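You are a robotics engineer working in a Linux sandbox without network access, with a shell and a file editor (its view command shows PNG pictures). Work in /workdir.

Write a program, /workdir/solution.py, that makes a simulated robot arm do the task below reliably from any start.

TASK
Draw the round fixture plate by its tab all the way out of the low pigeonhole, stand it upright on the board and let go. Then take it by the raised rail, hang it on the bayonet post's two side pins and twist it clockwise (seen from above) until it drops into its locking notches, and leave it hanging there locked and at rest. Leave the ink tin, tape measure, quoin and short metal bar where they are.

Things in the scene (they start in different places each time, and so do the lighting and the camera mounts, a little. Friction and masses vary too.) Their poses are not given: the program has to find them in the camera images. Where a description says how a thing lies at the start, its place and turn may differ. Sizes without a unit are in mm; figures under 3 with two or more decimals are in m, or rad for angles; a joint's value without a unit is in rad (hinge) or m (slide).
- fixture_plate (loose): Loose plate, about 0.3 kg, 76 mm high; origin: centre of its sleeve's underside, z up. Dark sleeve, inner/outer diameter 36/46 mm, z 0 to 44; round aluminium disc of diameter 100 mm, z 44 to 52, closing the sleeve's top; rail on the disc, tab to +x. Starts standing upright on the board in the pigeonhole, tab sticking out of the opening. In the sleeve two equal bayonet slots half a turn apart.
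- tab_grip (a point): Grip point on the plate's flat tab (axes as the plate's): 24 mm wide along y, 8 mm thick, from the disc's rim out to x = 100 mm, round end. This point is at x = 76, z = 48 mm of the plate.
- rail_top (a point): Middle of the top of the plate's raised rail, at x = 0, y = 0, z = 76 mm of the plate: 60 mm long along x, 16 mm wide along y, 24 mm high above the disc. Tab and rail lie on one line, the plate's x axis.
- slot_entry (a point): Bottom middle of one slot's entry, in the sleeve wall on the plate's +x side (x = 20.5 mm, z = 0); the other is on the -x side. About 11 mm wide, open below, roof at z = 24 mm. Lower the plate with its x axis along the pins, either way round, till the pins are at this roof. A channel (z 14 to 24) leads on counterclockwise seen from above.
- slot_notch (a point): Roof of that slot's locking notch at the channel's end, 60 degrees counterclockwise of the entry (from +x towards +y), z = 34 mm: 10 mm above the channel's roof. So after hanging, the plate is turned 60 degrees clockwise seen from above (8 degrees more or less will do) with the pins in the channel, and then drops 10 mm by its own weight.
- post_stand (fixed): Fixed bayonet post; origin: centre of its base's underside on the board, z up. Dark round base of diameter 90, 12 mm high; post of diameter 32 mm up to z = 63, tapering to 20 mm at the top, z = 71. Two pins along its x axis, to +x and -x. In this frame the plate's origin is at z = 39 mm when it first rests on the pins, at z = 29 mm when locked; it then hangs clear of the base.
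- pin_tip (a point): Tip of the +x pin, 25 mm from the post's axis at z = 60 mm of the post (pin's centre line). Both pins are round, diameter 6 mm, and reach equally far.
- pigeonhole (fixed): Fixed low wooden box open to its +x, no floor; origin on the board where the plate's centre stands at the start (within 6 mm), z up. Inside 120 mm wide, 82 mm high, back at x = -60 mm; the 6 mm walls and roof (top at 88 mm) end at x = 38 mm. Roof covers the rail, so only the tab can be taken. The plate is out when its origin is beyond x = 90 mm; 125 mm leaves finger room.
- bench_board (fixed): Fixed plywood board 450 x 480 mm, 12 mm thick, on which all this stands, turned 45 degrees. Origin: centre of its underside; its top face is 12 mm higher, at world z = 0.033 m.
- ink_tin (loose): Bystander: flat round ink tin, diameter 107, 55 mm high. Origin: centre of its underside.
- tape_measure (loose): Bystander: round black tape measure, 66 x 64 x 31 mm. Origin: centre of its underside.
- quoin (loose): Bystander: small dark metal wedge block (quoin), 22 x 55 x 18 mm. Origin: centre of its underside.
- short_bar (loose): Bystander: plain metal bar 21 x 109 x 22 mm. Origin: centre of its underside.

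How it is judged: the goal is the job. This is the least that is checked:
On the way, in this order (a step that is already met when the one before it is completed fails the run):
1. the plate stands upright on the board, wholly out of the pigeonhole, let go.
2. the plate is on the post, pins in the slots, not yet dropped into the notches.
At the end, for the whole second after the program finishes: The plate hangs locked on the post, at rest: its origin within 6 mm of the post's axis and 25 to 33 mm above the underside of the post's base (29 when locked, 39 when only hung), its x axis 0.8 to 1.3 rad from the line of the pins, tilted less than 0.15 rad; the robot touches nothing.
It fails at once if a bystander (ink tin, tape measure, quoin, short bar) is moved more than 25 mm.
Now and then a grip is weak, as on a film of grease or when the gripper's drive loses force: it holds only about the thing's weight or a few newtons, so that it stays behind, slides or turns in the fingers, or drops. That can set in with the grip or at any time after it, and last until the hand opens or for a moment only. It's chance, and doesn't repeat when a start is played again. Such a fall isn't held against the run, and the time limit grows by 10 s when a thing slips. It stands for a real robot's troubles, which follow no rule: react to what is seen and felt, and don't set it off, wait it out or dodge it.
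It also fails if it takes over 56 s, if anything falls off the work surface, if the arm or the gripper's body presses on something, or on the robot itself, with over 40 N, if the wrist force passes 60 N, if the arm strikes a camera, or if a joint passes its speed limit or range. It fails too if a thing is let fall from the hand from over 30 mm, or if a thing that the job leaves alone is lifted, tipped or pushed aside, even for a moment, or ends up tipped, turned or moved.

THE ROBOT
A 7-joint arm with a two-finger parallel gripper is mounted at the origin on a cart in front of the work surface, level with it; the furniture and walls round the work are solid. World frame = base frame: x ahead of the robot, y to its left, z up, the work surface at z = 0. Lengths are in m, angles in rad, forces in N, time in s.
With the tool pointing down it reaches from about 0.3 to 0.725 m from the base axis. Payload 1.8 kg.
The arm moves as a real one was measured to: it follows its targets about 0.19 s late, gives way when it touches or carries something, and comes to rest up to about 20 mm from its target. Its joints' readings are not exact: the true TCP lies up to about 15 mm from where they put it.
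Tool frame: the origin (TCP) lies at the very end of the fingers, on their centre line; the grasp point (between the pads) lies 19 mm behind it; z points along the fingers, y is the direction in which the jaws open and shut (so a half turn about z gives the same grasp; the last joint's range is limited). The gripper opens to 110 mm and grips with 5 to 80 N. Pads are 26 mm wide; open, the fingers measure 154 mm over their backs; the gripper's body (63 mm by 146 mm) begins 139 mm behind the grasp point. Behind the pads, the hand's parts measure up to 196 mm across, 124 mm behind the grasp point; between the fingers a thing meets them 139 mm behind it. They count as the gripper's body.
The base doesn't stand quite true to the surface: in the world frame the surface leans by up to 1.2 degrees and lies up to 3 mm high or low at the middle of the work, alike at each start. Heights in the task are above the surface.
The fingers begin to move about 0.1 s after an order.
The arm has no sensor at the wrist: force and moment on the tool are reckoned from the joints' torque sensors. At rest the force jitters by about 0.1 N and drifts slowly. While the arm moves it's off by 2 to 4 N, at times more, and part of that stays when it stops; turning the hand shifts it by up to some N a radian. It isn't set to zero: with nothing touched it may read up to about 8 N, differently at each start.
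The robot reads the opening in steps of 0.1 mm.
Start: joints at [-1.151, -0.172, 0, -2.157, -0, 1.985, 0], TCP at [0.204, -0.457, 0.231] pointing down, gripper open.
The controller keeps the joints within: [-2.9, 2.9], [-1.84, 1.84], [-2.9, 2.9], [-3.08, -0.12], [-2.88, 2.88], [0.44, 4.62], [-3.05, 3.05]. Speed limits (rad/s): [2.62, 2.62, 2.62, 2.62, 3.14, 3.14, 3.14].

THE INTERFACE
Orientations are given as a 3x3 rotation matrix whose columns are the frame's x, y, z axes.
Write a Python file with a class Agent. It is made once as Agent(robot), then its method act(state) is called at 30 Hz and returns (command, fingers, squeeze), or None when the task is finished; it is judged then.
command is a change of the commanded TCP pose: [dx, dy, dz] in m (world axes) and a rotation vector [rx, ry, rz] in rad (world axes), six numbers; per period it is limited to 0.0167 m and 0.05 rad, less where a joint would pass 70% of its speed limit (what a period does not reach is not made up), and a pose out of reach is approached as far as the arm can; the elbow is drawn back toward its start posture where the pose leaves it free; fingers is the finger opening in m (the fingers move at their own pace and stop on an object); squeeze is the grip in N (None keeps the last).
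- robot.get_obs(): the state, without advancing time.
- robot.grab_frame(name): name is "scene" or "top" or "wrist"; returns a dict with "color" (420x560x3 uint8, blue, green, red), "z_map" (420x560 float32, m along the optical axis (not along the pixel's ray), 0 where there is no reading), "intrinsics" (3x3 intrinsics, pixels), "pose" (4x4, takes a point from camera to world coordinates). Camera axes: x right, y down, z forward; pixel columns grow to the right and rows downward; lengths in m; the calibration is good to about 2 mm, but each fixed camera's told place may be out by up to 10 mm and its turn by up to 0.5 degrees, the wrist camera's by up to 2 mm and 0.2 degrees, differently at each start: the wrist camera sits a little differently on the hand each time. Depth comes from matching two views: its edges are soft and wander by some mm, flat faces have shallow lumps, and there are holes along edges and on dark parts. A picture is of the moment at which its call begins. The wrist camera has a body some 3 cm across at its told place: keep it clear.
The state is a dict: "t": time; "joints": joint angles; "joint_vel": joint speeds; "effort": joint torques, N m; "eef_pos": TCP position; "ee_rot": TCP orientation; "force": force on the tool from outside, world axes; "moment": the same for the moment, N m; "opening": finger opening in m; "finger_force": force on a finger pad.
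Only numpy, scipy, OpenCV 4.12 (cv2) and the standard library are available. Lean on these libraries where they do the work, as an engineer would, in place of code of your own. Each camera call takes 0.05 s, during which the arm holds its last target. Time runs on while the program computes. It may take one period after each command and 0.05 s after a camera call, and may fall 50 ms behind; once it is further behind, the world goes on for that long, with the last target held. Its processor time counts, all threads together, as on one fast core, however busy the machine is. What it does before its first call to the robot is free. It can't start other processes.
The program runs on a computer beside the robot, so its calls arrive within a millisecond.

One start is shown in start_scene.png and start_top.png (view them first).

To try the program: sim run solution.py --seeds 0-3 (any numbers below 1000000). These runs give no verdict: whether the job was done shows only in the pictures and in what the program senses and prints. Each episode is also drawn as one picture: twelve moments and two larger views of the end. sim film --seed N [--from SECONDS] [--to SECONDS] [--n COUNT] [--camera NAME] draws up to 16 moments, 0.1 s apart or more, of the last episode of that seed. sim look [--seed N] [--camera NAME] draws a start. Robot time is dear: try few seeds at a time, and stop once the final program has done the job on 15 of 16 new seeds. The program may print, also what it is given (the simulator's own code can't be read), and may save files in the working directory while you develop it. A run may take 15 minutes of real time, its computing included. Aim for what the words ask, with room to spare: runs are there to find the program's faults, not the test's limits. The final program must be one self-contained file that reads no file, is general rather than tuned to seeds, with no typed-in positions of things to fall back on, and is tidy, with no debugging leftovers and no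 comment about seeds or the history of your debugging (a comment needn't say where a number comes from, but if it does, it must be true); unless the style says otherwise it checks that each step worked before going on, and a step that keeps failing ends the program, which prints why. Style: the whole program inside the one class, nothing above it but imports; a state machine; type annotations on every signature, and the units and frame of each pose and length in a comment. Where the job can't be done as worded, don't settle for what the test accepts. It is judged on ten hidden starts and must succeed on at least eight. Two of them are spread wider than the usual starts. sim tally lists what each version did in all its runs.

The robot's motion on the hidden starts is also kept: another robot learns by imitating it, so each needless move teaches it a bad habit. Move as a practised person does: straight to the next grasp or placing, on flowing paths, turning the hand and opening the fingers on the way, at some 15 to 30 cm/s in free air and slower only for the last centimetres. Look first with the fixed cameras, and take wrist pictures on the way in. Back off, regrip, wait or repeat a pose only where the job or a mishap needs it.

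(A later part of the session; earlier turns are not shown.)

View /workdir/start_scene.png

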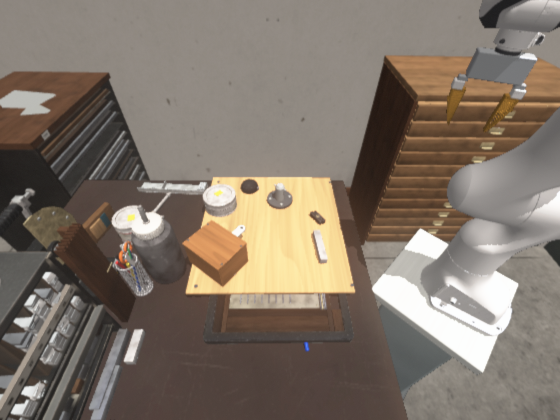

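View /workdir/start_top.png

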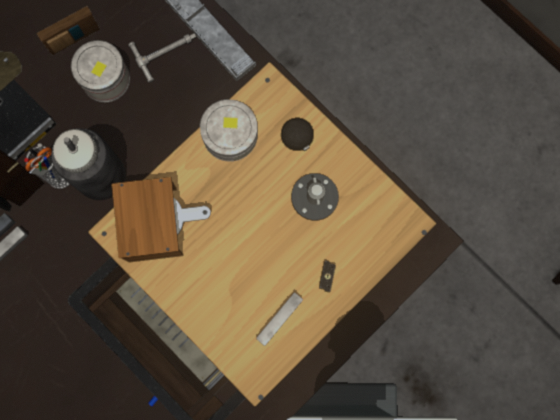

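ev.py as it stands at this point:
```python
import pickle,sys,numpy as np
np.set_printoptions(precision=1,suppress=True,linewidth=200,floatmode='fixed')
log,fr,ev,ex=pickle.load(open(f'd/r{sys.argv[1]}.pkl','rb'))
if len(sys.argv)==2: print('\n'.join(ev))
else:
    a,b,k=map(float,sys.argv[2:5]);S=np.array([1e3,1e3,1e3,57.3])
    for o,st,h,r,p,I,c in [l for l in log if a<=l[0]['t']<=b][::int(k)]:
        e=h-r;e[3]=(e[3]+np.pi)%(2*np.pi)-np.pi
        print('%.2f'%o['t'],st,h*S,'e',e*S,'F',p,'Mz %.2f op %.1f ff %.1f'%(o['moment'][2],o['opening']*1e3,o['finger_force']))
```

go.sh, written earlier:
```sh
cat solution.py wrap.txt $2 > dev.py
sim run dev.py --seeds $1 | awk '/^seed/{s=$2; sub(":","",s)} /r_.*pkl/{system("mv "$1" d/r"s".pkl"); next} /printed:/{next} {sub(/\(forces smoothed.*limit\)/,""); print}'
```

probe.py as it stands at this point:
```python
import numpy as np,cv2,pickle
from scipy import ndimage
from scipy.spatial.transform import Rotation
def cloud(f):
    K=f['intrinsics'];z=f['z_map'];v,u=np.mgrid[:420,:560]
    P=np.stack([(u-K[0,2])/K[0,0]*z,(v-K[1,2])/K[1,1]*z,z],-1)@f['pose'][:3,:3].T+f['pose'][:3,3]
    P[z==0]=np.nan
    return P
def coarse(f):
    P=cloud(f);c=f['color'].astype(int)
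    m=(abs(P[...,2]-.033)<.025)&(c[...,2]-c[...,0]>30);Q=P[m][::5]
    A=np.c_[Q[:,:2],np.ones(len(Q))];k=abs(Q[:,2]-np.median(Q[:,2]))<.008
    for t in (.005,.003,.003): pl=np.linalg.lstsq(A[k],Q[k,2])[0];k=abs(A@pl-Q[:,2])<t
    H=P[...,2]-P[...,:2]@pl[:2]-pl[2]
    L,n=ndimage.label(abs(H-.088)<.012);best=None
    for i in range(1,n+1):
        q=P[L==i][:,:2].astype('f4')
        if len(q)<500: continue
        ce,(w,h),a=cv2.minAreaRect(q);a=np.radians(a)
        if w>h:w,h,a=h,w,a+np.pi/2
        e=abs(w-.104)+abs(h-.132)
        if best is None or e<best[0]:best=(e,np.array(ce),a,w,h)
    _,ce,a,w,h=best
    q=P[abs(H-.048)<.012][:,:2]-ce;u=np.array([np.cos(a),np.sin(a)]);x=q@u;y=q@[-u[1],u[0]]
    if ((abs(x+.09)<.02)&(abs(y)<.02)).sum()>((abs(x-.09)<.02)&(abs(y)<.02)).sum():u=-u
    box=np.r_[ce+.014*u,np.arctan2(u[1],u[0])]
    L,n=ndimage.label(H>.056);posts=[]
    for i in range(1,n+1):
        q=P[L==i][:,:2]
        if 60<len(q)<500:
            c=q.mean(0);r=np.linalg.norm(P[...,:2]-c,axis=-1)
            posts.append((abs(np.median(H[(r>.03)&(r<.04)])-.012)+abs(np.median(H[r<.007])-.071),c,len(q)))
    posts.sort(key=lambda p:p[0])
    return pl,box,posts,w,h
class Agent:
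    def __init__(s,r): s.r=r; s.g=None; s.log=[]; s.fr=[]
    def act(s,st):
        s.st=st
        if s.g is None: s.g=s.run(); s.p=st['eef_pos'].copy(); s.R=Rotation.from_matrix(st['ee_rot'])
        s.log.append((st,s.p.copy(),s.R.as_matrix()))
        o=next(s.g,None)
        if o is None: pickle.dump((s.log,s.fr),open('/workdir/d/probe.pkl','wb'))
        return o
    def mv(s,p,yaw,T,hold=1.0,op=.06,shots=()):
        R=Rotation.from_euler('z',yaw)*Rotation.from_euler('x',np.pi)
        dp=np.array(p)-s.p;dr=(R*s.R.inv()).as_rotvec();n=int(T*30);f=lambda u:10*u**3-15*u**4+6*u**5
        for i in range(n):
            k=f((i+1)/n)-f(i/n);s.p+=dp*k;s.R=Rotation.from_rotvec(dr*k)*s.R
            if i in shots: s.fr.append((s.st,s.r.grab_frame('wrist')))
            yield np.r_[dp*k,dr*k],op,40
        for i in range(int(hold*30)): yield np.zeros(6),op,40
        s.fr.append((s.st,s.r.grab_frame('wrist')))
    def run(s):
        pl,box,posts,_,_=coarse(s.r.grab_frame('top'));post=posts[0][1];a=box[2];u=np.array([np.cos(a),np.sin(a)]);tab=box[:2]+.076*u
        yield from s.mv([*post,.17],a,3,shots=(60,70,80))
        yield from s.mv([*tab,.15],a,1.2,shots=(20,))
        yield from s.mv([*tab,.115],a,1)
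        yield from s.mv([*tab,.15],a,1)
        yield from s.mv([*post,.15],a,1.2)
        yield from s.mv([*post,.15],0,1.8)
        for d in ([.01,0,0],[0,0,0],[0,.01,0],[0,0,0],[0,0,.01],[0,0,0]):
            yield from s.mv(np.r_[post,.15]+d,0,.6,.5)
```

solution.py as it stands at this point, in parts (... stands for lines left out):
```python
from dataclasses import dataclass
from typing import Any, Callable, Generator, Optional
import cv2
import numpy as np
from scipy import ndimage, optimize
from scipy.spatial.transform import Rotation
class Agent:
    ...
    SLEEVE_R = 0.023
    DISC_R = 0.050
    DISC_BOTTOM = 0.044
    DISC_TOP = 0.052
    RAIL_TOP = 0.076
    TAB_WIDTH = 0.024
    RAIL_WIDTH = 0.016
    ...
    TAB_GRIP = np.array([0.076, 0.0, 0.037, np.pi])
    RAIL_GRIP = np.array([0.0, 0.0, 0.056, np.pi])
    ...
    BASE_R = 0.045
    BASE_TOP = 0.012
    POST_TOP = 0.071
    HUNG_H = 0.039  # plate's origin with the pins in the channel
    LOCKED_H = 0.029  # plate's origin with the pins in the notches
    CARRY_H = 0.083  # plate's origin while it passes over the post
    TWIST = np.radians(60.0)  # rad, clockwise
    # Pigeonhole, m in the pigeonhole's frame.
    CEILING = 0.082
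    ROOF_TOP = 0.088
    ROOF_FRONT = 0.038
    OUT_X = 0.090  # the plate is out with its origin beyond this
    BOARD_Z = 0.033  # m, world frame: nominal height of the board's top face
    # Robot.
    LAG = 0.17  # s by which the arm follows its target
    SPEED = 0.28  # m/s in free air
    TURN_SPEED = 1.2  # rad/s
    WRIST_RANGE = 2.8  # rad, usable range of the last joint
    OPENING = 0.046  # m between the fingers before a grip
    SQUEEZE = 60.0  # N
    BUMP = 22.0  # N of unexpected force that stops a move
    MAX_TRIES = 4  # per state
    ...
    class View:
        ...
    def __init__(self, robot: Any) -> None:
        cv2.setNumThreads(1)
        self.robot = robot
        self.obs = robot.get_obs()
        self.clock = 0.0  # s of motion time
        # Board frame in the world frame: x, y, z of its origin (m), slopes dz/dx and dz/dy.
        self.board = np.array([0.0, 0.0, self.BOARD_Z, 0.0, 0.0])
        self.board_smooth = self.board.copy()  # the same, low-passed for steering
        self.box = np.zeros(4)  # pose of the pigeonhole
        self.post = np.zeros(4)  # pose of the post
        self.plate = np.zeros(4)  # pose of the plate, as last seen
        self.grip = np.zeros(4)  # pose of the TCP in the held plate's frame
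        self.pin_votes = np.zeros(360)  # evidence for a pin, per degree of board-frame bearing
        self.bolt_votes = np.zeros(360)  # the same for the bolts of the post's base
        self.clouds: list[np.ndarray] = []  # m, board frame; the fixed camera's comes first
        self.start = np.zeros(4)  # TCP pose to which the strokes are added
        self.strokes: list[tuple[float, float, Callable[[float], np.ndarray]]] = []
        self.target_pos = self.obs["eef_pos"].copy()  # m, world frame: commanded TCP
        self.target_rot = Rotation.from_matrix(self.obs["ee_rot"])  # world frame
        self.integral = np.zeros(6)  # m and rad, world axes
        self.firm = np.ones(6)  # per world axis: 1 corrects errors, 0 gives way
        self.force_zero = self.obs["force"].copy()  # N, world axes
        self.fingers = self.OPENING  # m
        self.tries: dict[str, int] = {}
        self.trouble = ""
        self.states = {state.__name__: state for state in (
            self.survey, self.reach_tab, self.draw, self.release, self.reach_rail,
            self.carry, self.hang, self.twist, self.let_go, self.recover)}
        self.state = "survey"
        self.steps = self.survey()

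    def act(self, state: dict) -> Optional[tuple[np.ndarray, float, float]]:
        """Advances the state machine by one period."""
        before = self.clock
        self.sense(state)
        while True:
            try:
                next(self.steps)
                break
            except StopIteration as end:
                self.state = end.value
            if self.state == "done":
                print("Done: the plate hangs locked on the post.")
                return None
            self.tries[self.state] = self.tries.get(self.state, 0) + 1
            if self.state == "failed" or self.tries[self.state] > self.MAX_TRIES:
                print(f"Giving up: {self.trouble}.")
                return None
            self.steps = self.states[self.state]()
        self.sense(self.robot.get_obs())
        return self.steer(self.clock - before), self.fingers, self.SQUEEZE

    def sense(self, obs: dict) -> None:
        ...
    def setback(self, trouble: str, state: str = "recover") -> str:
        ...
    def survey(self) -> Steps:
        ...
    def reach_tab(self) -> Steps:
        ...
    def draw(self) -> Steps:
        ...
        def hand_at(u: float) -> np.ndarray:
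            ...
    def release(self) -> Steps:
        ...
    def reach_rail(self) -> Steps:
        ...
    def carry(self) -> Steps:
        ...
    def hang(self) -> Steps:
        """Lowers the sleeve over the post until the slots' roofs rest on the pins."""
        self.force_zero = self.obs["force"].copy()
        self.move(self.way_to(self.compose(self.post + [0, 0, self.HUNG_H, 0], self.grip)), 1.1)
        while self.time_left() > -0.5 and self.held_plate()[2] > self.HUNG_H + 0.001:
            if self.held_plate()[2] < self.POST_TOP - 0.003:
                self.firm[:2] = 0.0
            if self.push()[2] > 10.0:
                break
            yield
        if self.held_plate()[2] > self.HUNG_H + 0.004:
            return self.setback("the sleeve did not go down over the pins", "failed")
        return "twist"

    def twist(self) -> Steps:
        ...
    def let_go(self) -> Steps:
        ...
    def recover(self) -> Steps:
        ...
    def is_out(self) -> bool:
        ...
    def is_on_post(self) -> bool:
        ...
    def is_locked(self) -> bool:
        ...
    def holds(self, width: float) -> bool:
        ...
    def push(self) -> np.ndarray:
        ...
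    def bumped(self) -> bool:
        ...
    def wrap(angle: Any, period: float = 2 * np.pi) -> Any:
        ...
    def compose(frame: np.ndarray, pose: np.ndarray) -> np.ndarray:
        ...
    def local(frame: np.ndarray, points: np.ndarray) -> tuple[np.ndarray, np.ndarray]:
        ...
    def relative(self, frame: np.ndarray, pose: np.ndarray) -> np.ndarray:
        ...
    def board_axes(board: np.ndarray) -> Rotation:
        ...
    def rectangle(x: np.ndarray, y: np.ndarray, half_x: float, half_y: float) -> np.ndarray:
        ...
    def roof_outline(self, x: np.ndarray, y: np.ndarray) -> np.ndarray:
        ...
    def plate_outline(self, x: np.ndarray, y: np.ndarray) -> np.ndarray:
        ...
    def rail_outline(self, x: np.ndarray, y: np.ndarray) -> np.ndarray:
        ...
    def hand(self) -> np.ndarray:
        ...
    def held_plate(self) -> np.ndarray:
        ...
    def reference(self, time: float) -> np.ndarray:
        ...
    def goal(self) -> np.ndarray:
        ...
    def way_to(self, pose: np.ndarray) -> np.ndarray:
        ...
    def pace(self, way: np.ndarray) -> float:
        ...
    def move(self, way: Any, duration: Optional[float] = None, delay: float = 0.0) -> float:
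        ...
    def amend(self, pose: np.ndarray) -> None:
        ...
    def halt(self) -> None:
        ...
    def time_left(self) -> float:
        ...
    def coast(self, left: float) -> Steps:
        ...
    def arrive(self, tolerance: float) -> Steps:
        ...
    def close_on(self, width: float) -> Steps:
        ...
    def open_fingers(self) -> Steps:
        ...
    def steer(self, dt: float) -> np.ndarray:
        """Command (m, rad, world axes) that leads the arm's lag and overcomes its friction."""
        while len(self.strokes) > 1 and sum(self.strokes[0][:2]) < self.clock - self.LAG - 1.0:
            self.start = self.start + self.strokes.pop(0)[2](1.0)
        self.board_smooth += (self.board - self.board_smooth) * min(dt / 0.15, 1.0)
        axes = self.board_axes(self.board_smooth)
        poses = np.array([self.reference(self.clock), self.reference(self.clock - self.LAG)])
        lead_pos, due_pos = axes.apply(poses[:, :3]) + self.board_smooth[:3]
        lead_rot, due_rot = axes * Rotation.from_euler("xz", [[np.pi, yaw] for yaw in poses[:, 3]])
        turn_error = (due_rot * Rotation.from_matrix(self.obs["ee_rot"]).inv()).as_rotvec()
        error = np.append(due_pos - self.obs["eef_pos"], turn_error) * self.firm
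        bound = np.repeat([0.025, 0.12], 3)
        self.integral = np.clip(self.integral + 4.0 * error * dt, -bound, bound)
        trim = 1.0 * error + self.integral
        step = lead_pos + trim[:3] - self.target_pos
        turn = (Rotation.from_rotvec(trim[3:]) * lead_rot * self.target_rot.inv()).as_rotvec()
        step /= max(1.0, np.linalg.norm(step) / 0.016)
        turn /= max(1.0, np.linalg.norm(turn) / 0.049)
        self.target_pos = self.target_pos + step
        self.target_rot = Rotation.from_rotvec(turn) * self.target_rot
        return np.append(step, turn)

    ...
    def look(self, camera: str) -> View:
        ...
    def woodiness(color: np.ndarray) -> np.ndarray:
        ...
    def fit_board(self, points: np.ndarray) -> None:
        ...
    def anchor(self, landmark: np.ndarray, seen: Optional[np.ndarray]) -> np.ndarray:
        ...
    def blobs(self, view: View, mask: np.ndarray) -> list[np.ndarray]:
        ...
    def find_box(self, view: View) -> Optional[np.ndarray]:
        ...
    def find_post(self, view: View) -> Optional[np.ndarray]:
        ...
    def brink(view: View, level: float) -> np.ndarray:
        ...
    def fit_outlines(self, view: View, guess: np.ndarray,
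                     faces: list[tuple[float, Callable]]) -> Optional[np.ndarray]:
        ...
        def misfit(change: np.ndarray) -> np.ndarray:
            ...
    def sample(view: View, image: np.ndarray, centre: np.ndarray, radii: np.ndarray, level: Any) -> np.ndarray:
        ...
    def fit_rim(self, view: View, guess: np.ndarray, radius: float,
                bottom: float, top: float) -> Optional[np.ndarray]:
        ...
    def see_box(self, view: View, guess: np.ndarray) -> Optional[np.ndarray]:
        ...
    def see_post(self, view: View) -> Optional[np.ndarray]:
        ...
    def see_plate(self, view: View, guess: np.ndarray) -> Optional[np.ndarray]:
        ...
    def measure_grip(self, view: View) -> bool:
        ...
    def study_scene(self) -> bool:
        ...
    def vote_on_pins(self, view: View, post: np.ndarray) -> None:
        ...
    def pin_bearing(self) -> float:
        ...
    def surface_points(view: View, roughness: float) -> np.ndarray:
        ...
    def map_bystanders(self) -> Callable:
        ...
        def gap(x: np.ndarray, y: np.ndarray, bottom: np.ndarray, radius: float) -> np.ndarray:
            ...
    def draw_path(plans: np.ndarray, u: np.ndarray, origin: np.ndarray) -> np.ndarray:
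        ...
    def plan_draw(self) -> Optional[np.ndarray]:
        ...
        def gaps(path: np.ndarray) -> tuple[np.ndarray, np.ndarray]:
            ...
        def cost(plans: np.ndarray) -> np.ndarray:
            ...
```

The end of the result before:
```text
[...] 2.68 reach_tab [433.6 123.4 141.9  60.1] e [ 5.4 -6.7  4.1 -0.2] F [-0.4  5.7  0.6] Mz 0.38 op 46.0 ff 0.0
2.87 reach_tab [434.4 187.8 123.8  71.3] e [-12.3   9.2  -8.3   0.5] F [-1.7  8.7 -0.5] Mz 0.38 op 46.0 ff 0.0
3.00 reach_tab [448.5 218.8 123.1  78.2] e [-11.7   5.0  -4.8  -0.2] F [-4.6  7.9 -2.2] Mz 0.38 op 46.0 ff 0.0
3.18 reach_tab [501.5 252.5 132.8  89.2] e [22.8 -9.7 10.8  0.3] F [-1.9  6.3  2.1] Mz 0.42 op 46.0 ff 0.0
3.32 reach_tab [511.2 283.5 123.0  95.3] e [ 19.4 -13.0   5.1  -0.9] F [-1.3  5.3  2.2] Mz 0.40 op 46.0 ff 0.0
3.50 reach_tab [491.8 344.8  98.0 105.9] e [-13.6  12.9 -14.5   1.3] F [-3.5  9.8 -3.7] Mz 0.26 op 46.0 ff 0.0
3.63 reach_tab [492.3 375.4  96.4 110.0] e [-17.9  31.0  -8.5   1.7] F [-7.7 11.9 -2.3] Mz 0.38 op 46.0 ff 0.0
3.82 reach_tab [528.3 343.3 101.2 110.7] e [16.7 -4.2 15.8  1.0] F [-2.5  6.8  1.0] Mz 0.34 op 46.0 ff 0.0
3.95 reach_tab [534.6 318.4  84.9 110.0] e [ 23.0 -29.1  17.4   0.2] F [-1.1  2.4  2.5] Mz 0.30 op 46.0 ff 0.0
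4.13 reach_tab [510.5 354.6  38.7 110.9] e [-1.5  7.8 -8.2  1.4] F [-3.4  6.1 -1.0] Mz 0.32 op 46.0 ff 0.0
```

```bash
cd /workdir; cp d/r1.pkl d/osc.pkl; cat > sysid.py <<'E'
import pickle,numpy as np
from scipy import optimize
np.set_printoptions(precision=4,suppress=True)
l,_=pickle.load(open('d/probe.pkl','rb'));l=l[:360]
D=[(np.array([a[0]['t'] for a in l[:-1]]),np.array([a[1] for a in l[1:]]),np.array([a[0]['eef_pos'] for a in l[:-1]]))]
t=D[0][0];D[0]=(t,np.r_[t[1:]-1/30,t[-1]],*D[0][1:])
l=pickle.load(open('d/osc.pkl','rb'))[0][:-3]
x=np.array([a[0]['eef_pos'] for a in l]);t=np.array([a[0]['t'] for a in l]);D.append((t,t,x[0]+np.cumsum([a[6][:3] for a in l],0),x))
def sim(p,t,tu,u,x0):
    w,z,d,f,tau,b=p;h=.003;T=np.arange(0,t[-1],h);U=u[np.clip(np.searchsorted(tu,T,'right')-1,0,None)];U=np.interp(T-d,T,U).tolist();x=x0;v=0;y=x0;X=[]
    import math
    for ui in U:
        y+=(ui-y)*h/(tau+h);v+=h*(w*w*(y-x+b-f*math.tanh(v/.004))-2*z*w*v);x+=h*v;X.append(x)
    return np.interp(t,T,X)
if __name__=='__main__':
  for ax in range(3):
    r=optimize.least_squares(lambda p:np.concatenate([sim(p,t,tu,u[:,ax],x[0,ax])-x[:,ax] for t,tu,u,x in D]),[9,.6,.02,.004,.02,0],bounds=([2,0,0,0,0,-.01],[30,3,.2,.02,.2,.01]),x_scale=[1,.1,.01,.001,.01,.001],diff_step=1e-3)
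    print(ax,r.x,r.fun.std())
E
python3 sysid.py
```

```text
0 [10.1849  0.3226  0.      0.0007  0.1469 -0.0033] 0.004657500067390926
1 [10.2447  0.5274  0.1014  0.0028  0.      0.0006] 0.0021671736114638107
2 [25.7276  0.8547  0.1695  0.0026  0.     -0.0034] 0.002123087840356709
```

```bash
cd /workdir; python3 - <<'E'
s=open('solution.py').read()
s=s.replace("self.integral + 4.0 * error","self.integral + 2.5 * error").replace("trim = 1.0 * error + self.integral","trim = 0.15 * error + self.integral").replace("LAG = 0.17","LAG = 0.19")
s=s.replace("""            self.steps = self.states[self.state]()
""","""            self.force_zero = self.obs["force"].copy()
            self.steps = self.states[self.state]()
""")
open('solution.py','w').write(s)
E
bash go.sh 1; python3 ev.py 1; python3 ev.py 1 0 30 4
```

```text
seed 1: ran (15.22 s, 0.08 s of it while the program computed)
  peaks : {'wrist_N': 11.96, 'joint_speed': 0.34}
    13.9 s, hang: the sleeve did not go down over the pins
    Giving up: the sleeve did not go down over the pins.
     reach_tab@0.0 draw@5.2 release@8.0 reach_rail@8.1 carry@10.4 hang@13.1 failed@13.9
    final rel post [-200.2 57.1 -0.2 -18.1]
seed 1 drawn, picture: /workdir/pics/film_35_1.png
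1 run
0.05 reach_tab ENTER hand [204.7 -454.7 208.2 -65.9] grip [0.0 0.0 0.0 0.0]
2.18 reach_tab post [574.6 81.4 0.0 0.0] board [ 0.   0.  24.1 23.1 -9.5]
2.18 reach_tab box None plate [488.5 418.2 0.0 -73.2]
2.50 reach_tab post None board [ 16.6 -19.3  24.   27.7  -7.4]
2.50 reach_tab box None plate [488.5 418.2 0.0 -73.2]
2.82 reach_tab post [565.1 97.6 0.0 0.0] board [ 16.6 -19.3  22.7  31.9  -4.5]
2.82 reach_tab box None plate [488.5 418.2 0.0 -73.2]
3.13 reach_tab post None board [ 23.6 -22.4  21.2  36.4  -1.1]
3.13 reach_tab box [480.5 420.5 0.0 -70.4] plate [488.5 418.2 0.0 -73.2]
3.45 reach_tab post [572.1 101.0 0.0 0.0] board [ 15.6 -20.1  19.   39.6   1.6]
3.45 reach_tab box [492.1 419.4 0.0 -70.4] plate [485.4 418.5 0.0 -69.6]
3.77 reach_tab post None board [ 19.2 -18.9  18.1  40.9   3.7]
3.77 reach_tab box [489.5 418.7 0.0 -70.7] plate [487.2 418.7 0.0 -71.0]
4.08 reach_tab post None board [ 20.3 -18.4  18.   40.1   4.1]
4.08 reach_tab box [487.0 418.6 0.0 -70.4] plate [485.8 416.3 0.0 -68.9]
5.20 draw ENTER hand [513.9 345.4 37.6 108.7] grip [0.0 0.0 0.0 0.0]
5.23 draw plan [ 0.06   0.02   0.032  0.099 -0.055 -0.004  0.12  -0.052  0.041 -0.028
  0.424] 0.10s
5.92 draw box [487.2 419.1 0.0 -70.5] plate [487.8 418.4 0.0 -70.9]
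6.23 draw box [487.0 417.3 0.0 -70.5] plate [487.8 418.4 0.0 -70.9]
7.95 release ENTER hand [507.1 215.1 37.0 111.8] grip [76.0 0.0 37.0 180.0]
8.12 release plate [477.7 287.8 -0.1 -67.1] guess [478.9 285.7 -0.1 -68.2]
8.17 reach_rail ENTER hand [509.4 216.9 37.8 111.9] grip [76.0 0.0 37.0 180.0]
9.00 reach_rail plate [480.2 288.3 -0.2 -67.0] guess [477.7 287.8 -0.1 -67.1]
10.42 reach_rail plate [479.3 289.0 0.3 -67.5] guess [480.1 288.2 -0.3 -67.5]
10.47 carry ENTER hand [480.1 288.3 55.3 112.6] grip [1.1 0.4 55.4 -180.0]
10.87 carry plate [482.1 290.5 2.3 -66.6] guess [482.0 290.5 2.4 -67.0]
10.87 carry post None board [ 16.1 -18.2  19.6  37.6   4.6]
11.18 carry plate [488.7 289.3 57.7 -66.5] guess [488.6 289.4 57.7 -66.6]
11.18 carry post None board [ 16.1 -18.2  20.   38.2   2.5]
11.50 carry plate [500.5 251.8 101.8 -62.6] guess [500.3 251.8 101.9 -62.9]
11.50 carry post None board [ 16.1 -18.2  20.4  37.7  -0.2]
11.82 carry plate [526.6 161.2 86.5 -56.1] guess [527.0 161.4 86.3 -55.9]
11.82 carry post None board [ 16.1 -18.2  20.1  34.8  -2.9]
12.13 carry plate [559.4 97.8 83.5 -50.2] guess [559.4 97.6 83.3 -49.9]
12.13 carry post None board [ 16.1 -18.2  19.7  32.8  -6.2]
13.08 hang ENTER hand [572.4 101.0 136.4 131.5] grip [1.2 0.3 55.4 -180.0]
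13.92 failed ENTER hand [565.0 97.8 117.3 130.8] grip [1.2 0.3 55.4 -180.0]
0.05 reach_tab [ 204.7 -454.7  208.2  -66.0] e [-0.0  0.0 -0.0 -0.0] F [-0.1 -0.0  0.1] Mz -0.04 op 110.5 ff 0.0
0.18 reach_tab [ 204.7 -454.7  208.2  -66.0] e [ 0.0  0.0 -0.0  0.0] F [-0.0  0.0  0.0] Mz -0.03 op 105.7 ff 0.0
0.32 reach_tab [ 204.7 -454.6  208.1  -65.9] e [-0.5 -1.1  0.0 -0.2] F [ 0.1 -0.0  0.2] Mz -0.04 op 59.4 ff 0.0
0.45 reach_tab [ 205.6 -452.0  206.0  -64.5] e [-2.8 -6.9 -1.0 -0.6] F [-0.5  0.2  0.9] Mz -0.02 op 46.8 ff 0.0
0.58 reach_tab [ 212.6 -438.2  201.2  -60.8] e [ -3.5 -13.2  -3.4  -1.2] F [ 0.4 -1.1 -0.6] Mz 0.05 op 46.0 ff 0.0
0.72 reach_tab [ 227.4 -409.1  197.2  -54.6] e [ -0.3 -14.5  -3.7  -1.6] F [-0.6 -0.5 -1.6] Mz -0.08 op 46.0 ff 0.0
0.85 reach_tab [ 245.7 -368.8  196.1  -46.9] e [ 4.6 -9.2 -0.7 -1.5] F [1.6 0.0 0.6] Mz 0.00 op 46.0 ff 0.0
0.98 reach_tab [ 260.8 -325.3  195.7  -38.8] e [ 6.3 -0.9  3.2 -1.0] F [2.1 1.9 1.1] Mz 0.05 op 46.0 ff 0.0
1.12 reach_tab [ 270.8 -284.1  193.4  -30.8] e [ 2.9  5.1  5.1 -0.6] F [ 2.6  3.3 -0.3] Mz 0.17 op 46.0 ff 0.0
1.25 reach_tab [ 278.9 -247.1  188.5  -23.0] e [-2.5  6.9  4.4 -0.4] F [1.9 3.1 0.6] Mz 0.15 op 46.0 ff 0.0
1.38 reach_tab [ 289.4 -213.6  182.0  -15.3] e [-5.5  5.1  2.2 -0.3] F [2.1 3.7 0.8] Mz 0.17 op 46.0 ff 0.0
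1.52 reach_tab [ 302.7 -180.7  175.7   -7.6] e [-5.6  2.7  0.1 -0.2] F [1.9 3.3 0.2] Mz 0.17 op 46.0 ff 0.0
1.65 reach_tab [ 317.6 -147.2  170.4    0.1] e [-4.2  1.1 -1.0 -0.2] F [ 1.4  4.1 -0.1] Mz 0.18 op 46.0 ff 0.0
1.78 reach_tab [ 332.4 -112.9  166.5    7.7] e [-2.9  0.1 -0.6 -0.1] F [ 1.3  5.0 -0.1] Mz 0.24 op 46.0 ff 0.0
1.92 reach_tab [345.8 -78.3 164.1  15.4] e [-2.9 -0.5  1.2 -0.1] F [1.4 4.6 1.2] Mz 0.20 op 46.0 ff 0.0
2.05 reach_tab [357.8 -44.0 159.5  23.0] e [-4.4 -1.5  0.8 -0.1] F [ 1.4  5.5 -0.5] Mz 0.24 op 46.0 ff 0.0
2.23 reach_tab [360.7  19.3 146.0  33.5] e [-20.0  13.4  -6.8  -0.1] F [1.3 6.1 0.1] Mz 0.30 op 46.0 ff 0.0
2.37 reach_tab [374.9  50.5 143.1  40.0] e [-19.2   9.3  -5.5  -1.1] F [-1.3  6.5 -1.5] Mz 0.33 op 46.0 ff 0.0
2.55 reach_tab [409.9  88.8 144.3  51.1] e [-2.8 -0.8  1.5 -0.5] F [0.3 6.8 0.9] Mz 0.36 op 46.0 ff 0.0
2.68 reach_tab [429.4 117.2 141.9  58.0] e [ 3.3 -7.6  3.4 -1.2] F [-0.9  5.4  0.0] Mz 0.37 op 46.0 ff 0.0
2.87 reach_tab [442.8 169.8 133.2  69.6] e [-1.8 -3.5  0.5 -0.0] F [-1.2  6.9  0.7] Mz 0.37 op 46.0 ff 0.0
3.00 reach_tab [452.9 207.5 127.5  76.8] e [-5.2 -1.0 -1.0 -0.5] F [-2.9  6.7 -1.0] Mz 0.36 op 46.0 ff 0.0
3.18 reach_tab [485.2 253.8 123.1  88.3] e [ 8.6 -3.1  0.5  0.6] F [-3.4  7.2  0.2] Mz 0.42 op 46.0 ff 0.0
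3.32 reach_tab [502.0 288.0 118.8  95.0] e [12.1 -3.6  0.3 -0.3] F [-3.2  6.7  0.9] Mz 0.41 op 46.0 ff 0.0
3.50 reach_tab [509.5 331.8 109.1 104.3] e [ 5.3  3.1 -4.1  0.6] F [-2.2  8.4 -1.9] Mz 0.27 op 46.0 ff 0.0
3.63 reach_tab [510.7 353.9 102.3 108.8] e [ 0.9 11.1 -4.0  0.8] F [-4.0  7.4 -0.5] Mz 0.35 op 46.0 ff 0.0
3.82 reach_tab [511.4 358.7  88.7 111.6] e [-0.4 11.5  0.7  1.5] F [-4.2  9.4 -0.5] Mz 0.36 op 46.0 ff 0.0
3.95 reach_tab [512.6 351.2  75.6 111.5] e [0.7 4.1 5.3 1.8] F [-4.0  7.1  1.4] Mz 0.33 op 46.0 ff 0.0
4.13 reach_tab [519.1 345.9  52.6 111.0] e [ 6.8 -0.7  4.0  1.5] F [-3.2  6.0 -0.2] Mz 0.29 op 46.0 ff 0.0
4.27 reach_tab [517.9 345.1  37.5 111.1] e [ 5.0 -0.8 -2.4  0.6] F [-4.1  6.8 -0.4] Mz 0.37 op 46.0 ff 0.0
4.40 reach_tab [515.4 346.1  30.2 111.0] e [ 2.5  0.1 -6.9  1.0] F [-5.1  7.0 -1.3] Mz 0.42 op 46.0 ff 0.0
4.53 reach_tab [515.0 348.4  28.8 110.6] e [ 2.4  1.8 -8.2  1.5] F [-4.7  6.4 -1.2] Mz 0.39 op 46.0 ff 0.0
4.67 reach_tab [516.1 349.0  30.1 110.2] e [ 3.5  2.5 -6.9  1.1] F [-4.8  6.9 -0.6] Mz 0.41 op 46.0 ff 0.0
4.80 reach_tab [517.4 347.7  33.0 109.9] e [ 4.8  1.1 -4.0  0.8] F [-3.8  7.7  0.2] Mz 0.33 op 46.0 ff 0.0
4.93 reach_tab [517.2 346.3  35.7 109.4] e [ 4.6 -0.3 -1.3  0.4] F [-4.3  6.6  0.4] Mz 0.38 op 46.0 ff 0.0
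5.07 reach_tab [515.7 345.5  37.3 109.0] e [ 3.1 -1.0  0.3 -0.1] F [-3.9  6.5  0.4] Mz 0.34 op 46.0 ff 0.0
5.20 draw [513.9 345.4  37.6 108.7] e [ 1.3 -1.1  0.6 -0.4] F [0.0 0.0 0.0] Mz 0.32 op 46.0 ff 0.0
5.42 draw [512.1 345.8  37.0 108.4] e [-0.5 -0.7  0.0 -0.6] F [-0.3 -0.6  0.9] Mz 0.34 op 20.9 ff 60.0
5.55 draw [512.1 345.8  37.1 108.4] e [-0.5 -0.7  0.1 -0.6] F [-0.3 -0.2  0.1] Mz 0.33 op 20.9 ff 60.0
5.68 draw [512.2 345.8  37.1 108.6] e [-0.5 -0.6 -0.1 -0.5] F [-1.0  0.3 -0.1] Mz 0.38 op 20.1 ff 30.4
5.82 draw [513.0 344.8  37.1 108.9] e [-1.9  1.1 -1.6 -0.3] F [-1.3  0.2 -1.0] Mz 0.38 op 20.2 ff 30.1
6.00 draw [520.4 333.5  36.8 109.5] e [-2.4  3.3 -2.2 -0.1] F [-2.7 -0.0 -2.0] Mz 0.50 op 20.2 ff 30.1
6.13 draw [527.2 319.5  36.9 109.8] e [-0.1  6.6 -2.1 -0.1] F [-1.1  1.4 -3.1] Mz 0.40 op 20.2 ff 30.1
6.32 draw [532.7 291.0  37.7 110.1] e [ 7.4  5.3 -1.4 -0.1] F [-0.7  0.7 -2.5] Mz 0.39 op 20.2 ff 30.1
6.45 draw [529.4 269.2  38.2 110.1] e [ 9.7  2.4 -0.9 -0.1] F [ 0.8  0.4 -2.0] Mz 0.29 op 20.2 ff 30.1
6.58 draw [519.9 248.9  38.6 110.3] e [ 6.7 -0.7 -0.4 -0.1] F [ 0.3 -0.2 -2.2] Mz 0.26 op 20.2 ff 30.1
6.72 draw [509.0 232.3  39.7 110.5] e [ 1.2 -2.6  0.6 -0.0] F [-0.8 -0.9 -2.5] Mz 0.31 op 20.2 ff 30.1
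6.85 draw [501.3 220.9  41.0 111.0] e [-4.5 -3.5  2.0 -0.0] F [-0.8  0.5 -2.8] Mz 0.30 op 20.2 ff 30.1
6.98 draw [498.8 215.1  41.8 111.4] e [-7.8 -4.1  2.8 -0.0] F [ 0.5 -0.1 -1.6] Mz 0.21 op 20.2 ff 30.1
7.12 draw [499.4 213.4  41.4 111.7] e [-8.1 -3.8  3.6  0.0] F [-0.0 -0.6 -2.2] Mz 0.28 op 20.2 ff 30.1
7.25 draw [500.0 213.3  41.5 111.9] e [-7.7 -3.7  4.5  0.1] F [-0.7 -0.8 -2.1] Mz 0.33 op 20.2 ff 30.1
7.38 draw [500.3 213.3  41.2 111.9] e [-7.4 -3.7  4.2  0.2] F [-0.8 -1.4 -1.4] Mz 0.36 op 20.2 ff 30.1
7.52 draw [500.8 212.9  40.0 111.8] e [-7.0 -4.1  3.0  0.1] F [-1.8 -1.1 -0.9] Mz 0.43 op 20.2 ff 30.1
7.65 draw [502.1 212.8  38.8 111.8] e [-5.7 -4.2  1.8  0.1] F [-1.1 -1.7 -1.4] Mz 0.39 op 20.2 ff 30.1
7.78 draw [504.3 213.7  37.8 111.8] e [-3.5 -3.3  0.7  0.0] F [-0.6 -1.4 -0.5] Mz 0.36 op 20.2 ff 30.1
7.92 draw [506.6 214.8  37.1 111.8] e [-1.1 -2.2  0.0  0.1] F [-1.0 -1.8 -1.1] Mz 0.39 op 20.2 ff 30.1
8.05 release [508.3 216.0  36.7 111.8] e [ 0.5 -1.0 -0.3  0.1] F [-0.2  0.2  0.2] Mz 0.36 op 20.2 ff 30.1
8.23 reach_rail [510.1 217.5  38.2 111.9] e [2.4 0.4 1.2 0.2] F [ 0.3  1.1 -0.5] Mz 0.31 op 44.9 ff 0.0
8.37 reach_rail [511.0 218.4  38.9 112.0] e [3.3 1.3 1.5 0.2] F [-0.7 -0.2 -0.3] Mz 0.37 op 45.9 ff 0.0
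8.50 reach_rail [513.6 219.7  41.4 112.0] e [ 5.9  2.7 -4.4  0.3] F [-0.6  0.4 -0.9] Mz 0.39 op 46.0 ff 0.0
8.63 reach_rail [515.6 221.6  48.7 112.1] e [  8.5   3.0 -12.5   0.4] F [-0.6  0.8 -1.1] Mz 0.39 op 46.0 ff 0.0
8.77 reach_rail [513.5 227.9  59.6 112.4] e [10.8 -1.1 -8.2  0.5] F [ 1.2  0.8 -1.3] Mz 0.28 op 46.0 ff 0.0
8.90 reach_rail [504.8 244.1  68.1 112.6] e [10.7 -5.1  0.2  0.4] F [-0.3 -1.1 -0.4] Mz 0.38 op 46.0 ff 0.0
9.08 reach_rail [486.3 278.9  70.6 113.1] e [4.2 1.7 3.8 0.3] F [ 0.8  0.4 -1.1] Mz 0.23 op 46.0 ff 0.0
9.22 reach_rail [475.7 294.7  69.5 113.3] e [-2.5  8.1  7.1  0.4] F [-1.0  2.4 -0.2] Mz 0.35 op 46.0 ff 0.0
9.35 reach_rail [470.9 295.8  65.6 113.1] e [-8.0  7.7  8.1  0.2] F [-1.0  2.1 -0.6] Mz 0.35 op 46.0 ff 0.0
9.48 reach_rail [470.6 291.4  60.9 112.8] e [-9.6  3.0  5.0 -0.2] F [ 0.6  0.1 -1.3] Mz 0.27 op 46.0 ff 0.0
9.62 reach_rail [471.9 287.3  57.2 112.3] e [-8.4 -1.1  1.3 -0.6] F [-0.1  1.5 -0.4] Mz 0.32 op 46.0 ff 0.0
9.75 reach_rail [474.3 286.4  55.6 112.1] e [-5.9 -1.9 -0.3 -0.8] F [-0.4  1.4  0.2] Mz 0.36 op 46.0 ff 0.0
9.88 reach_rail [476.3 287.2  55.5 112.1] e [-3.9 -1.1 -0.3 -0.8] F [-1.5  0.8 -1.0] Mz 0.44 op 46.0 ff 0.0
10.02 reach_rail [477.6 287.9  55.9 112.1] e [-2.6 -0.4  0.0 -0.8] F [-1.4  0.5 -1.5] Mz 0.43 op 46.0 ff 0.0
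10.15 reach_rail [478.6 288.1  56.1 112.2] e [-1.6 -0.3  0.3 -0.7] F [-0.6  0.3 -0.8] Mz 0.37 op 46.0 ff 0.0
10.28 reach_rail [479.3 287.9  56.2 112.4] e [-1.0 -0.5  0.4 -0.6] F [-0.4  0.0 -1.3] Mz 0.36 op 46.0 ff 0.0
10.47 carry [480.1 288.3  55.3 112.6] e [-0.1 -0.0 -0.6 -0.3] F [-0.2  0.8  4.6] Mz 0.29 op 12.3 ff 60.0
10.60 carry [480.1 288.5  55.3 112.8] e [-0.1  0.1 -0.5 -0.2] F [-0.1  0.7  3.7] Mz 0.28 op 12.3 ff 60.0
10.73 carry [480.3 288.5  55.4 112.9] e [ 0.1  0.2 -2.4 -0.0] F [-0.1  0.3  0.6] Mz 0.27 op 12.3 ff 60.0
10.92 carry [484.4 290.2  61.4 113.1] e [  4.2   1.9 -17.9   0.1] F [-0.1  1.0 -3.2] Mz 0.30 op 12.3 ff 60.0
11.05 carry [487.7 291.0  80.5 113.1] e [  7.5   2.7 -25.4   0.2] F [ 0.2  1.3 -2.8] Mz 0.29 op 12.3 ff 60.0
11.23 carry [490.4 286.3 126.2 113.7] e [ 7.9  2.8 -7.2  0.3] F [-1.3  1.0  0.3] Mz 0.39 op 12.3 ff 60.0
11.37 carry [493.4 275.3 151.1 114.7] e [ 4.1  6.2 12.7 -0.0] F [-0.5  2.6  2.3] Mz 0.25 op 12.3 ff 60.0
11.55 carry [505.6 238.4 155.9 118.1] e [-1.2  6.4 17.5 -0.2] F [-1.3  2.8  0.7] Mz 0.31 op 12.3 ff 60.0
11.68 carry [517.1 200.7 148.3 120.6] e [-5.4  2.0  9.9 -0.9] F [-1.3  0.7 -0.4] Mz 0.37 op 12.3 ff 60.0
11.87 carry [532.6 146.0 139.7 125.3] e [-11.4  -7.1   1.3  -0.6] F [-1.4 -1.3 -1.7] Mz 0.32 op 12.3 ff 60.0
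12.00 carry [546.7 114.9 137.0 127.9] e [-10.6 -10.0  -1.4  -0.7] F [-1.1 -1.8 -1.2] Mz 0.30 op 12.3 ff 60.0
12.18 carry [564.6  94.0 139.0 130.7] e [-2.9 -9.3  0.6  0.1] F [-0.8 -1.5 -0.9] Mz 0.28 op 12.3 ff 60.0
12.32 carry [571.5  92.7 138.7 131.6] e [ 2.1 -6.6  0.3  0.6] F [-1.4 -1.1  0.5] Mz 0.33 op 12.3 ff 60.0
12.45 carry [573.1  96.2 137.3 131.9] e [ 3.7 -3.0 -1.1  0.9] F [-1.9 -0.7  0.7] Mz 0.34 op 12.3 ff 60.0
12.58 carry [572.5  99.8 136.5 132.3] e [ 3.1  0.6 -2.0  1.3] F [-1.9  0.6  0.7] Mz 0.29 op 12.3 ff 60.0
12.72 carry [572.3 101.4 136.5 132.4] e [ 2.9  2.2 -2.0  1.4] F [-2.3  0.6  1.3] Mz 0.31 op 12.3 ff 60.0
12.85 carry [572.3 101.4 136.5 132.2] e [ 2.8  2.2 -2.0  1.2] F [-2.1  0.5  0.9] Mz 0.31 op 12.3 ff 60.0
12.98 carry [572.3 101.2 136.5 131.8] e [ 2.9  2.0 -2.0  0.8] F [-1.6 -0.0  0.8] Mz 0.28 op 12.3 ff 60.0
13.12 hang [572.4 100.9 136.4 131.5] e [ 2.9  1.7 -2.0  0.5] F [-0.1 -0.2 -0.3] Mz 0.30 op 12.3 ff 60.0
13.25 hang [572.4 100.7 136.4 131.2] e [ 2.9  1.5 -2.0  0.2] F [-0.1 -0.0  0.1] Mz 0.31 op 12.3 ff 60.0
13.38 hang [572.4 100.6 136.4 131.1] e [ 2.9  1.4 -1.8  0.1] F [ 0.0 -0.1  0.1] Mz 0.30 op 12.3 ff 60.0
13.52 hang [572.2 100.6 136.2 131.0] e [ 2.7  1.5  0.6 -0.0] F [0.4 0.2 0.5] Mz 0.26 op 12.3 ff 60.0
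13.65 hang [569.6 100.3 133.5 130.9] e [ 0.1  1.1  4.3 -0.1] F [ 0.7 -0.2 -0.6] Mz 0.26 op 12.3 ff 60.0
13.78 hang [566.7  99.8 126.6 130.9] e [-2.8  0.7  7.0 -0.1] F [ 0.8 -0.0 -2.1] Mz 0.23 op 12.3 ff 60.0
13.92 failed [565.0  97.8 117.3 130.8] e [-4.5 -1.3  8.2 -0.2] F [-7.7 -2.2 23.4] Mz 0.39 op 12.3 ff 60.1
```

```bash
cd /workdir; cp d/r1.pkl d/first.pkl; python3 - <<'E'
s=open('probe.py').read()
s=s[:s.index("    def run(s):")].replace("probe.pkl","exc.pkl").replace("        s.fr.append((s.st,s.r.grab_frame('wrist')))\n","")+'''    def run(s):
        g=np.random.default_rng(1)
        yield from s.mv([.48,.2,.19],1.5,3.8,.4)
        y=1.5
        for i in range(30):
            p=g.uniform([.39,.02,.15],[.56,.3,.25]);k=i%5
            if k==1:p[:2]=s.p[:2]
            if k==2:p[2]=s.p[2]
            if k==3:p=s.p+(p-s.p)*.2
            y2=g.uniform(.3,2.4) if k in(0,4) else y
            yield from s.mv(p,y2,.65+max(np.linalg.norm(p-s.p)/.22,abs(y2-y)/1.2),.25);y=y2
'''
open('exc.py','w').write(s)
E
sim run exc.py --seeds 5
cat > sysid.py <<'E'
import pickle,numpy as np
from scipy import optimize,signal
from scipy.spatial.transform import Rotation as Ro
np.set_printoptions(precision=4,suppress=True,linewidth=160)
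DH=[(0,.333,0),(0,0,-1),(0,.316,1),(.0825,0,1),(-.0825,.384,-1),(0,0,1),(.088,0,1)]
def fk(q):
    T=np.eye(4);Z=[];O=[]
    for (a,d,al),t in zip(DH,q):
        ca,sa=1-abs(al),al;c,s=np.cos(t),np.sin(t)
        T=T@np.array([[c,-s,0,a],[s*ca,c*ca,-sa,-d*sa],[s*sa,c*sa,ca,d*ca],[0,0,0,1]]);Z.append(T[:3,2]);O.append(T[:3,3])
    return T,np.array(Z),np.array(O)
def jac(q,p):
    T,Z,O=fk(q);return np.vstack([np.cross(Z,p-O).T,Z.T])
l,_=pickle.load(open('d/exc.pkl','rb'))
t=np.array([a[0]['t'] for a in l]);q=np.array([a[0]['joints'] for a in l]);x=np.array([a[0]['eef_pos'] for a in l]);R=Ro.from_matrix([a[0]['ee_rot'] for a in l])
qd=np.array([a[0]['joint_vel'] for a in l])
u=np.array([a[1] for a in l]);U=Ro.from_matrix([a[2] for a in l]);J=np.array([jac(a,b) for a,b in zip(q,x)])
if __name__=='__main__':
  for i in (0,200,600,900):
    T=fk(q[i])[0];print(q[i],T[:3,:3].T@(x[i]-T[:3,3]))
  v=signal.savgol_filter(q,5,3,1,1/30,axis=0);a=signal.savgol_filter(q,7,3,2,1/30,axis=0)
  for eps in (.0005,.002,.005):
   s=np.zeros_like(q)
   for i in range(1,len(q)):
    dq=q[i]-q[i-1];s[i]=np.clip(s[i-1]+dq/eps,-1,1)
   for d in (0,1,2,3,4):
    n=np.arange(100,len(q));e=np.c_[u[n-d]-x[n],(U[n-d]*R[n].inv()).as_rotvec()];W=np.array([1,1,1,.25,.25,.25])
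    F=[J[n]*f[n][:,None,:] for f in (v,s,np.ones_like(s),a)]+[J[n][:,:,[j]]*a[n][:,None,[k]] for j,k in ((1,3),(3,1),(5,3),(5,1),(4,0))]
    A=(np.concatenate(F,2)*W[:,None]).reshape(len(n)*6,-1);b=(e*W).ravel();c=np.linalg.solve(A.T@A+1e-2*np.eye(A.shape[1]),A.T@b)
    print(eps,d,(b-A@c).reshape(-1,6).std(0)*1e3)
    if eps==.002 and d in(1,2,3):print(c[:28].reshape(4,7),c[28:])
E
python3 sysid.py
```

```text
seed 5: ran (47.43 s)
  peaks (forces smoothed over 0.04 s; joint_speed as a share of its limit): {'wrist_N': 1.16, 'joint_speed': 0.45}
seed 5 drawn, picture: /workdir/pics/film_36_5.png
1 run
[-1.151  -0.1694  0.     -2.1569  0.      1.9852 -0.    ] [-0.     -0.      0.3483]
[ 0.3714  0.009   0.1667 -1.9739  0.0084  1.9895 -1.743 ] [0.     0.     0.3483]
[ 0.2695 -0.094   0.0815 -2.2067  0.0014  2.1011 -1.3123] [ 0.     -0.      0.3483]
[ 0.2268 -0.0045  0.052  -1.9674  0.0014  1.9725 -0.4425] [ 0.     -0.      0.3483]
0.0005 0 [3.4289 2.4389 2.0241 1.8573 2.245  1.8895]
0.0005 1 [3.1988 2.1382 1.7703 1.812  2.1718 1.6518]
0.0005 2 [3.0211 1.9375 1.603  1.7703 2.1042 1.4975]
0.0005 3 [2.8861 1.8082 1.5087 1.7314 2.0419 1.395 ]
0.0005 4 [2.7846 1.725  1.4685 1.6949 1.9846 1.3264]
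0.002 0 [3.4667 2.4703 2.0539 1.8678 2.2799 2.0059]
0.002 1 [3.2437 2.1676 1.8011 1.8225 2.2058 1.7782]
[[ 0.1465  0.2055  0.1485  0.2046  0.1992  0.2355  0.1641]
 [ 0.0018  0.0018  0.0009  0.0006  0.0053  0.01    0.0101]
 [ 0.0203 -0.0079 -0.0181 -0.0034 -0.0066  0.002   0.0109]
 [ 0.0119  0.0235  0.0134  0.0113  0.0077  0.0158  0.0069]] [-0.0026  0.0053  0.0018 -0.001   0.0048]
0.002 2 [3.0719 1.9644 1.6315 1.7807 2.1372 1.6314]
[[ 0.1151  0.1789  0.1173  0.1767  0.1716  0.2064  0.131 ]
 [ 0.0017  0.0019  0.0008  0.0007  0.0054  0.0101  0.0104]
 [ 0.0204 -0.0077 -0.0183 -0.0031 -0.0067  0.002   0.0109]
 [ 0.0084  0.0182  0.0083  0.0063  0.0045  0.0122  0.0019]] [-0.0028  0.0043  0.0035 -0.0016  0.0053]
0.002 3 [2.941  1.8323 1.5316 1.7416 2.0739 1.5336]
[[ 0.0831  0.1507  0.0852  0.1473  0.1442  0.1755  0.0971]
 [ 0.0017  0.0019  0.0007  0.0008  0.0054  0.0102  0.0108]
 [ 0.0205 -0.0076 -0.0185 -0.0029 -0.0068  0.0019  0.0108]
 [ 0.0056  0.0133  0.0042  0.002   0.002   0.0092 -0.002 ]] [-0.003   0.0032  0.0053 -0.0023  0.0055]
0.002 4 [2.8416 1.7463 1.4829 1.7048 2.0154 1.4665]
0.005 0 [3.5069 2.4638 2.0715 1.9349 2.2784 2.1152]
0.005 1 [3.295  2.1612 1.8234 1.8919 2.2036 1.8962]
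0.005 2 [3.1336 1.9598 1.657  1.8521 2.1345 1.7582]
0.005 3 [3.0119 1.8311 1.5575 1.8147 2.0709 1.6693]
0.005 4 [2.9199 1.7494 1.5064 1.7793 2.0124 1.6102]
```

```bash
cd /workdir; cat > s2.py <<'E'
from sysid import *
import cv2
v=signal.savgol_filter(q,5,3,1,1/30,axis=0);a=signal.savgol_filter(q,7,3,2,1/30,axis=0)
# joint-space picture using the 6 joints other than q3
k=[0,1,3,4,5,6]
e=np.c_[u-x,(U*R.inv()).as_rotvec()];eq=np.linalg.solve(J[:,:,k],e[...,None])[...,0];vq=np.linalg.solve(J[:,:,k],J@v[...,None])[...,0]
aq=signal.savgol_filter(vq,5,2,1,1/30,axis=0);jq=signal.savgol_filter(vq,7,3,2,1/30,axis=0)
im=np.full((1200,2000,3),255,'u1');n=np.arange(130,len(q))
for j in range(6):
    A=np.c_[vq[:,j],aq[:,j],jq[:,j],np.tanh(vq[:,j]/.004),np.ones(len(q))][n];c=np.linalg.lstsq(A,eq[n,j])[0];print(k[j]+1,c,(A@c-eq[n,j]).std())
    r=eq[n,j]-A[:,:3]@c[:3]
    for y,col in((r*4000,(0,0,255)),(vq[n,j]*200,(255,0,0)),(0*r,(0,0,0))):
        cv2.polylines(im,[np.c_[np.arange(len(n))*2,100+200*j-np.clip(y,-100,100)].astype('i4')],False,col,1,16)
cv2.imwrite('a.png',im)
E
python3 s2.py
```

View /workdir/a.png

```text
1 [0.1885 0.0189 0.0015 0.0014 0.0023] 0.002622815279669299
2 [ 0.2711  0.028   0.0034  0.0108 -0.0085] 0.008358691337663132
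4 [ 0.2733  0.0233  0.0026  0.0135 -0.0047] 0.008655530267935795
5 [ 0.0691  0.0474  0.002   0.0023 -0.0058] 0.00879439989998645
6 [0.2259 0.0189 0.0021 0.0211 0.0008] 0.01355190958888044
7 [0.1941 0.0134 0.0009 0.0128 0.0107] 0.007968760561887299
```

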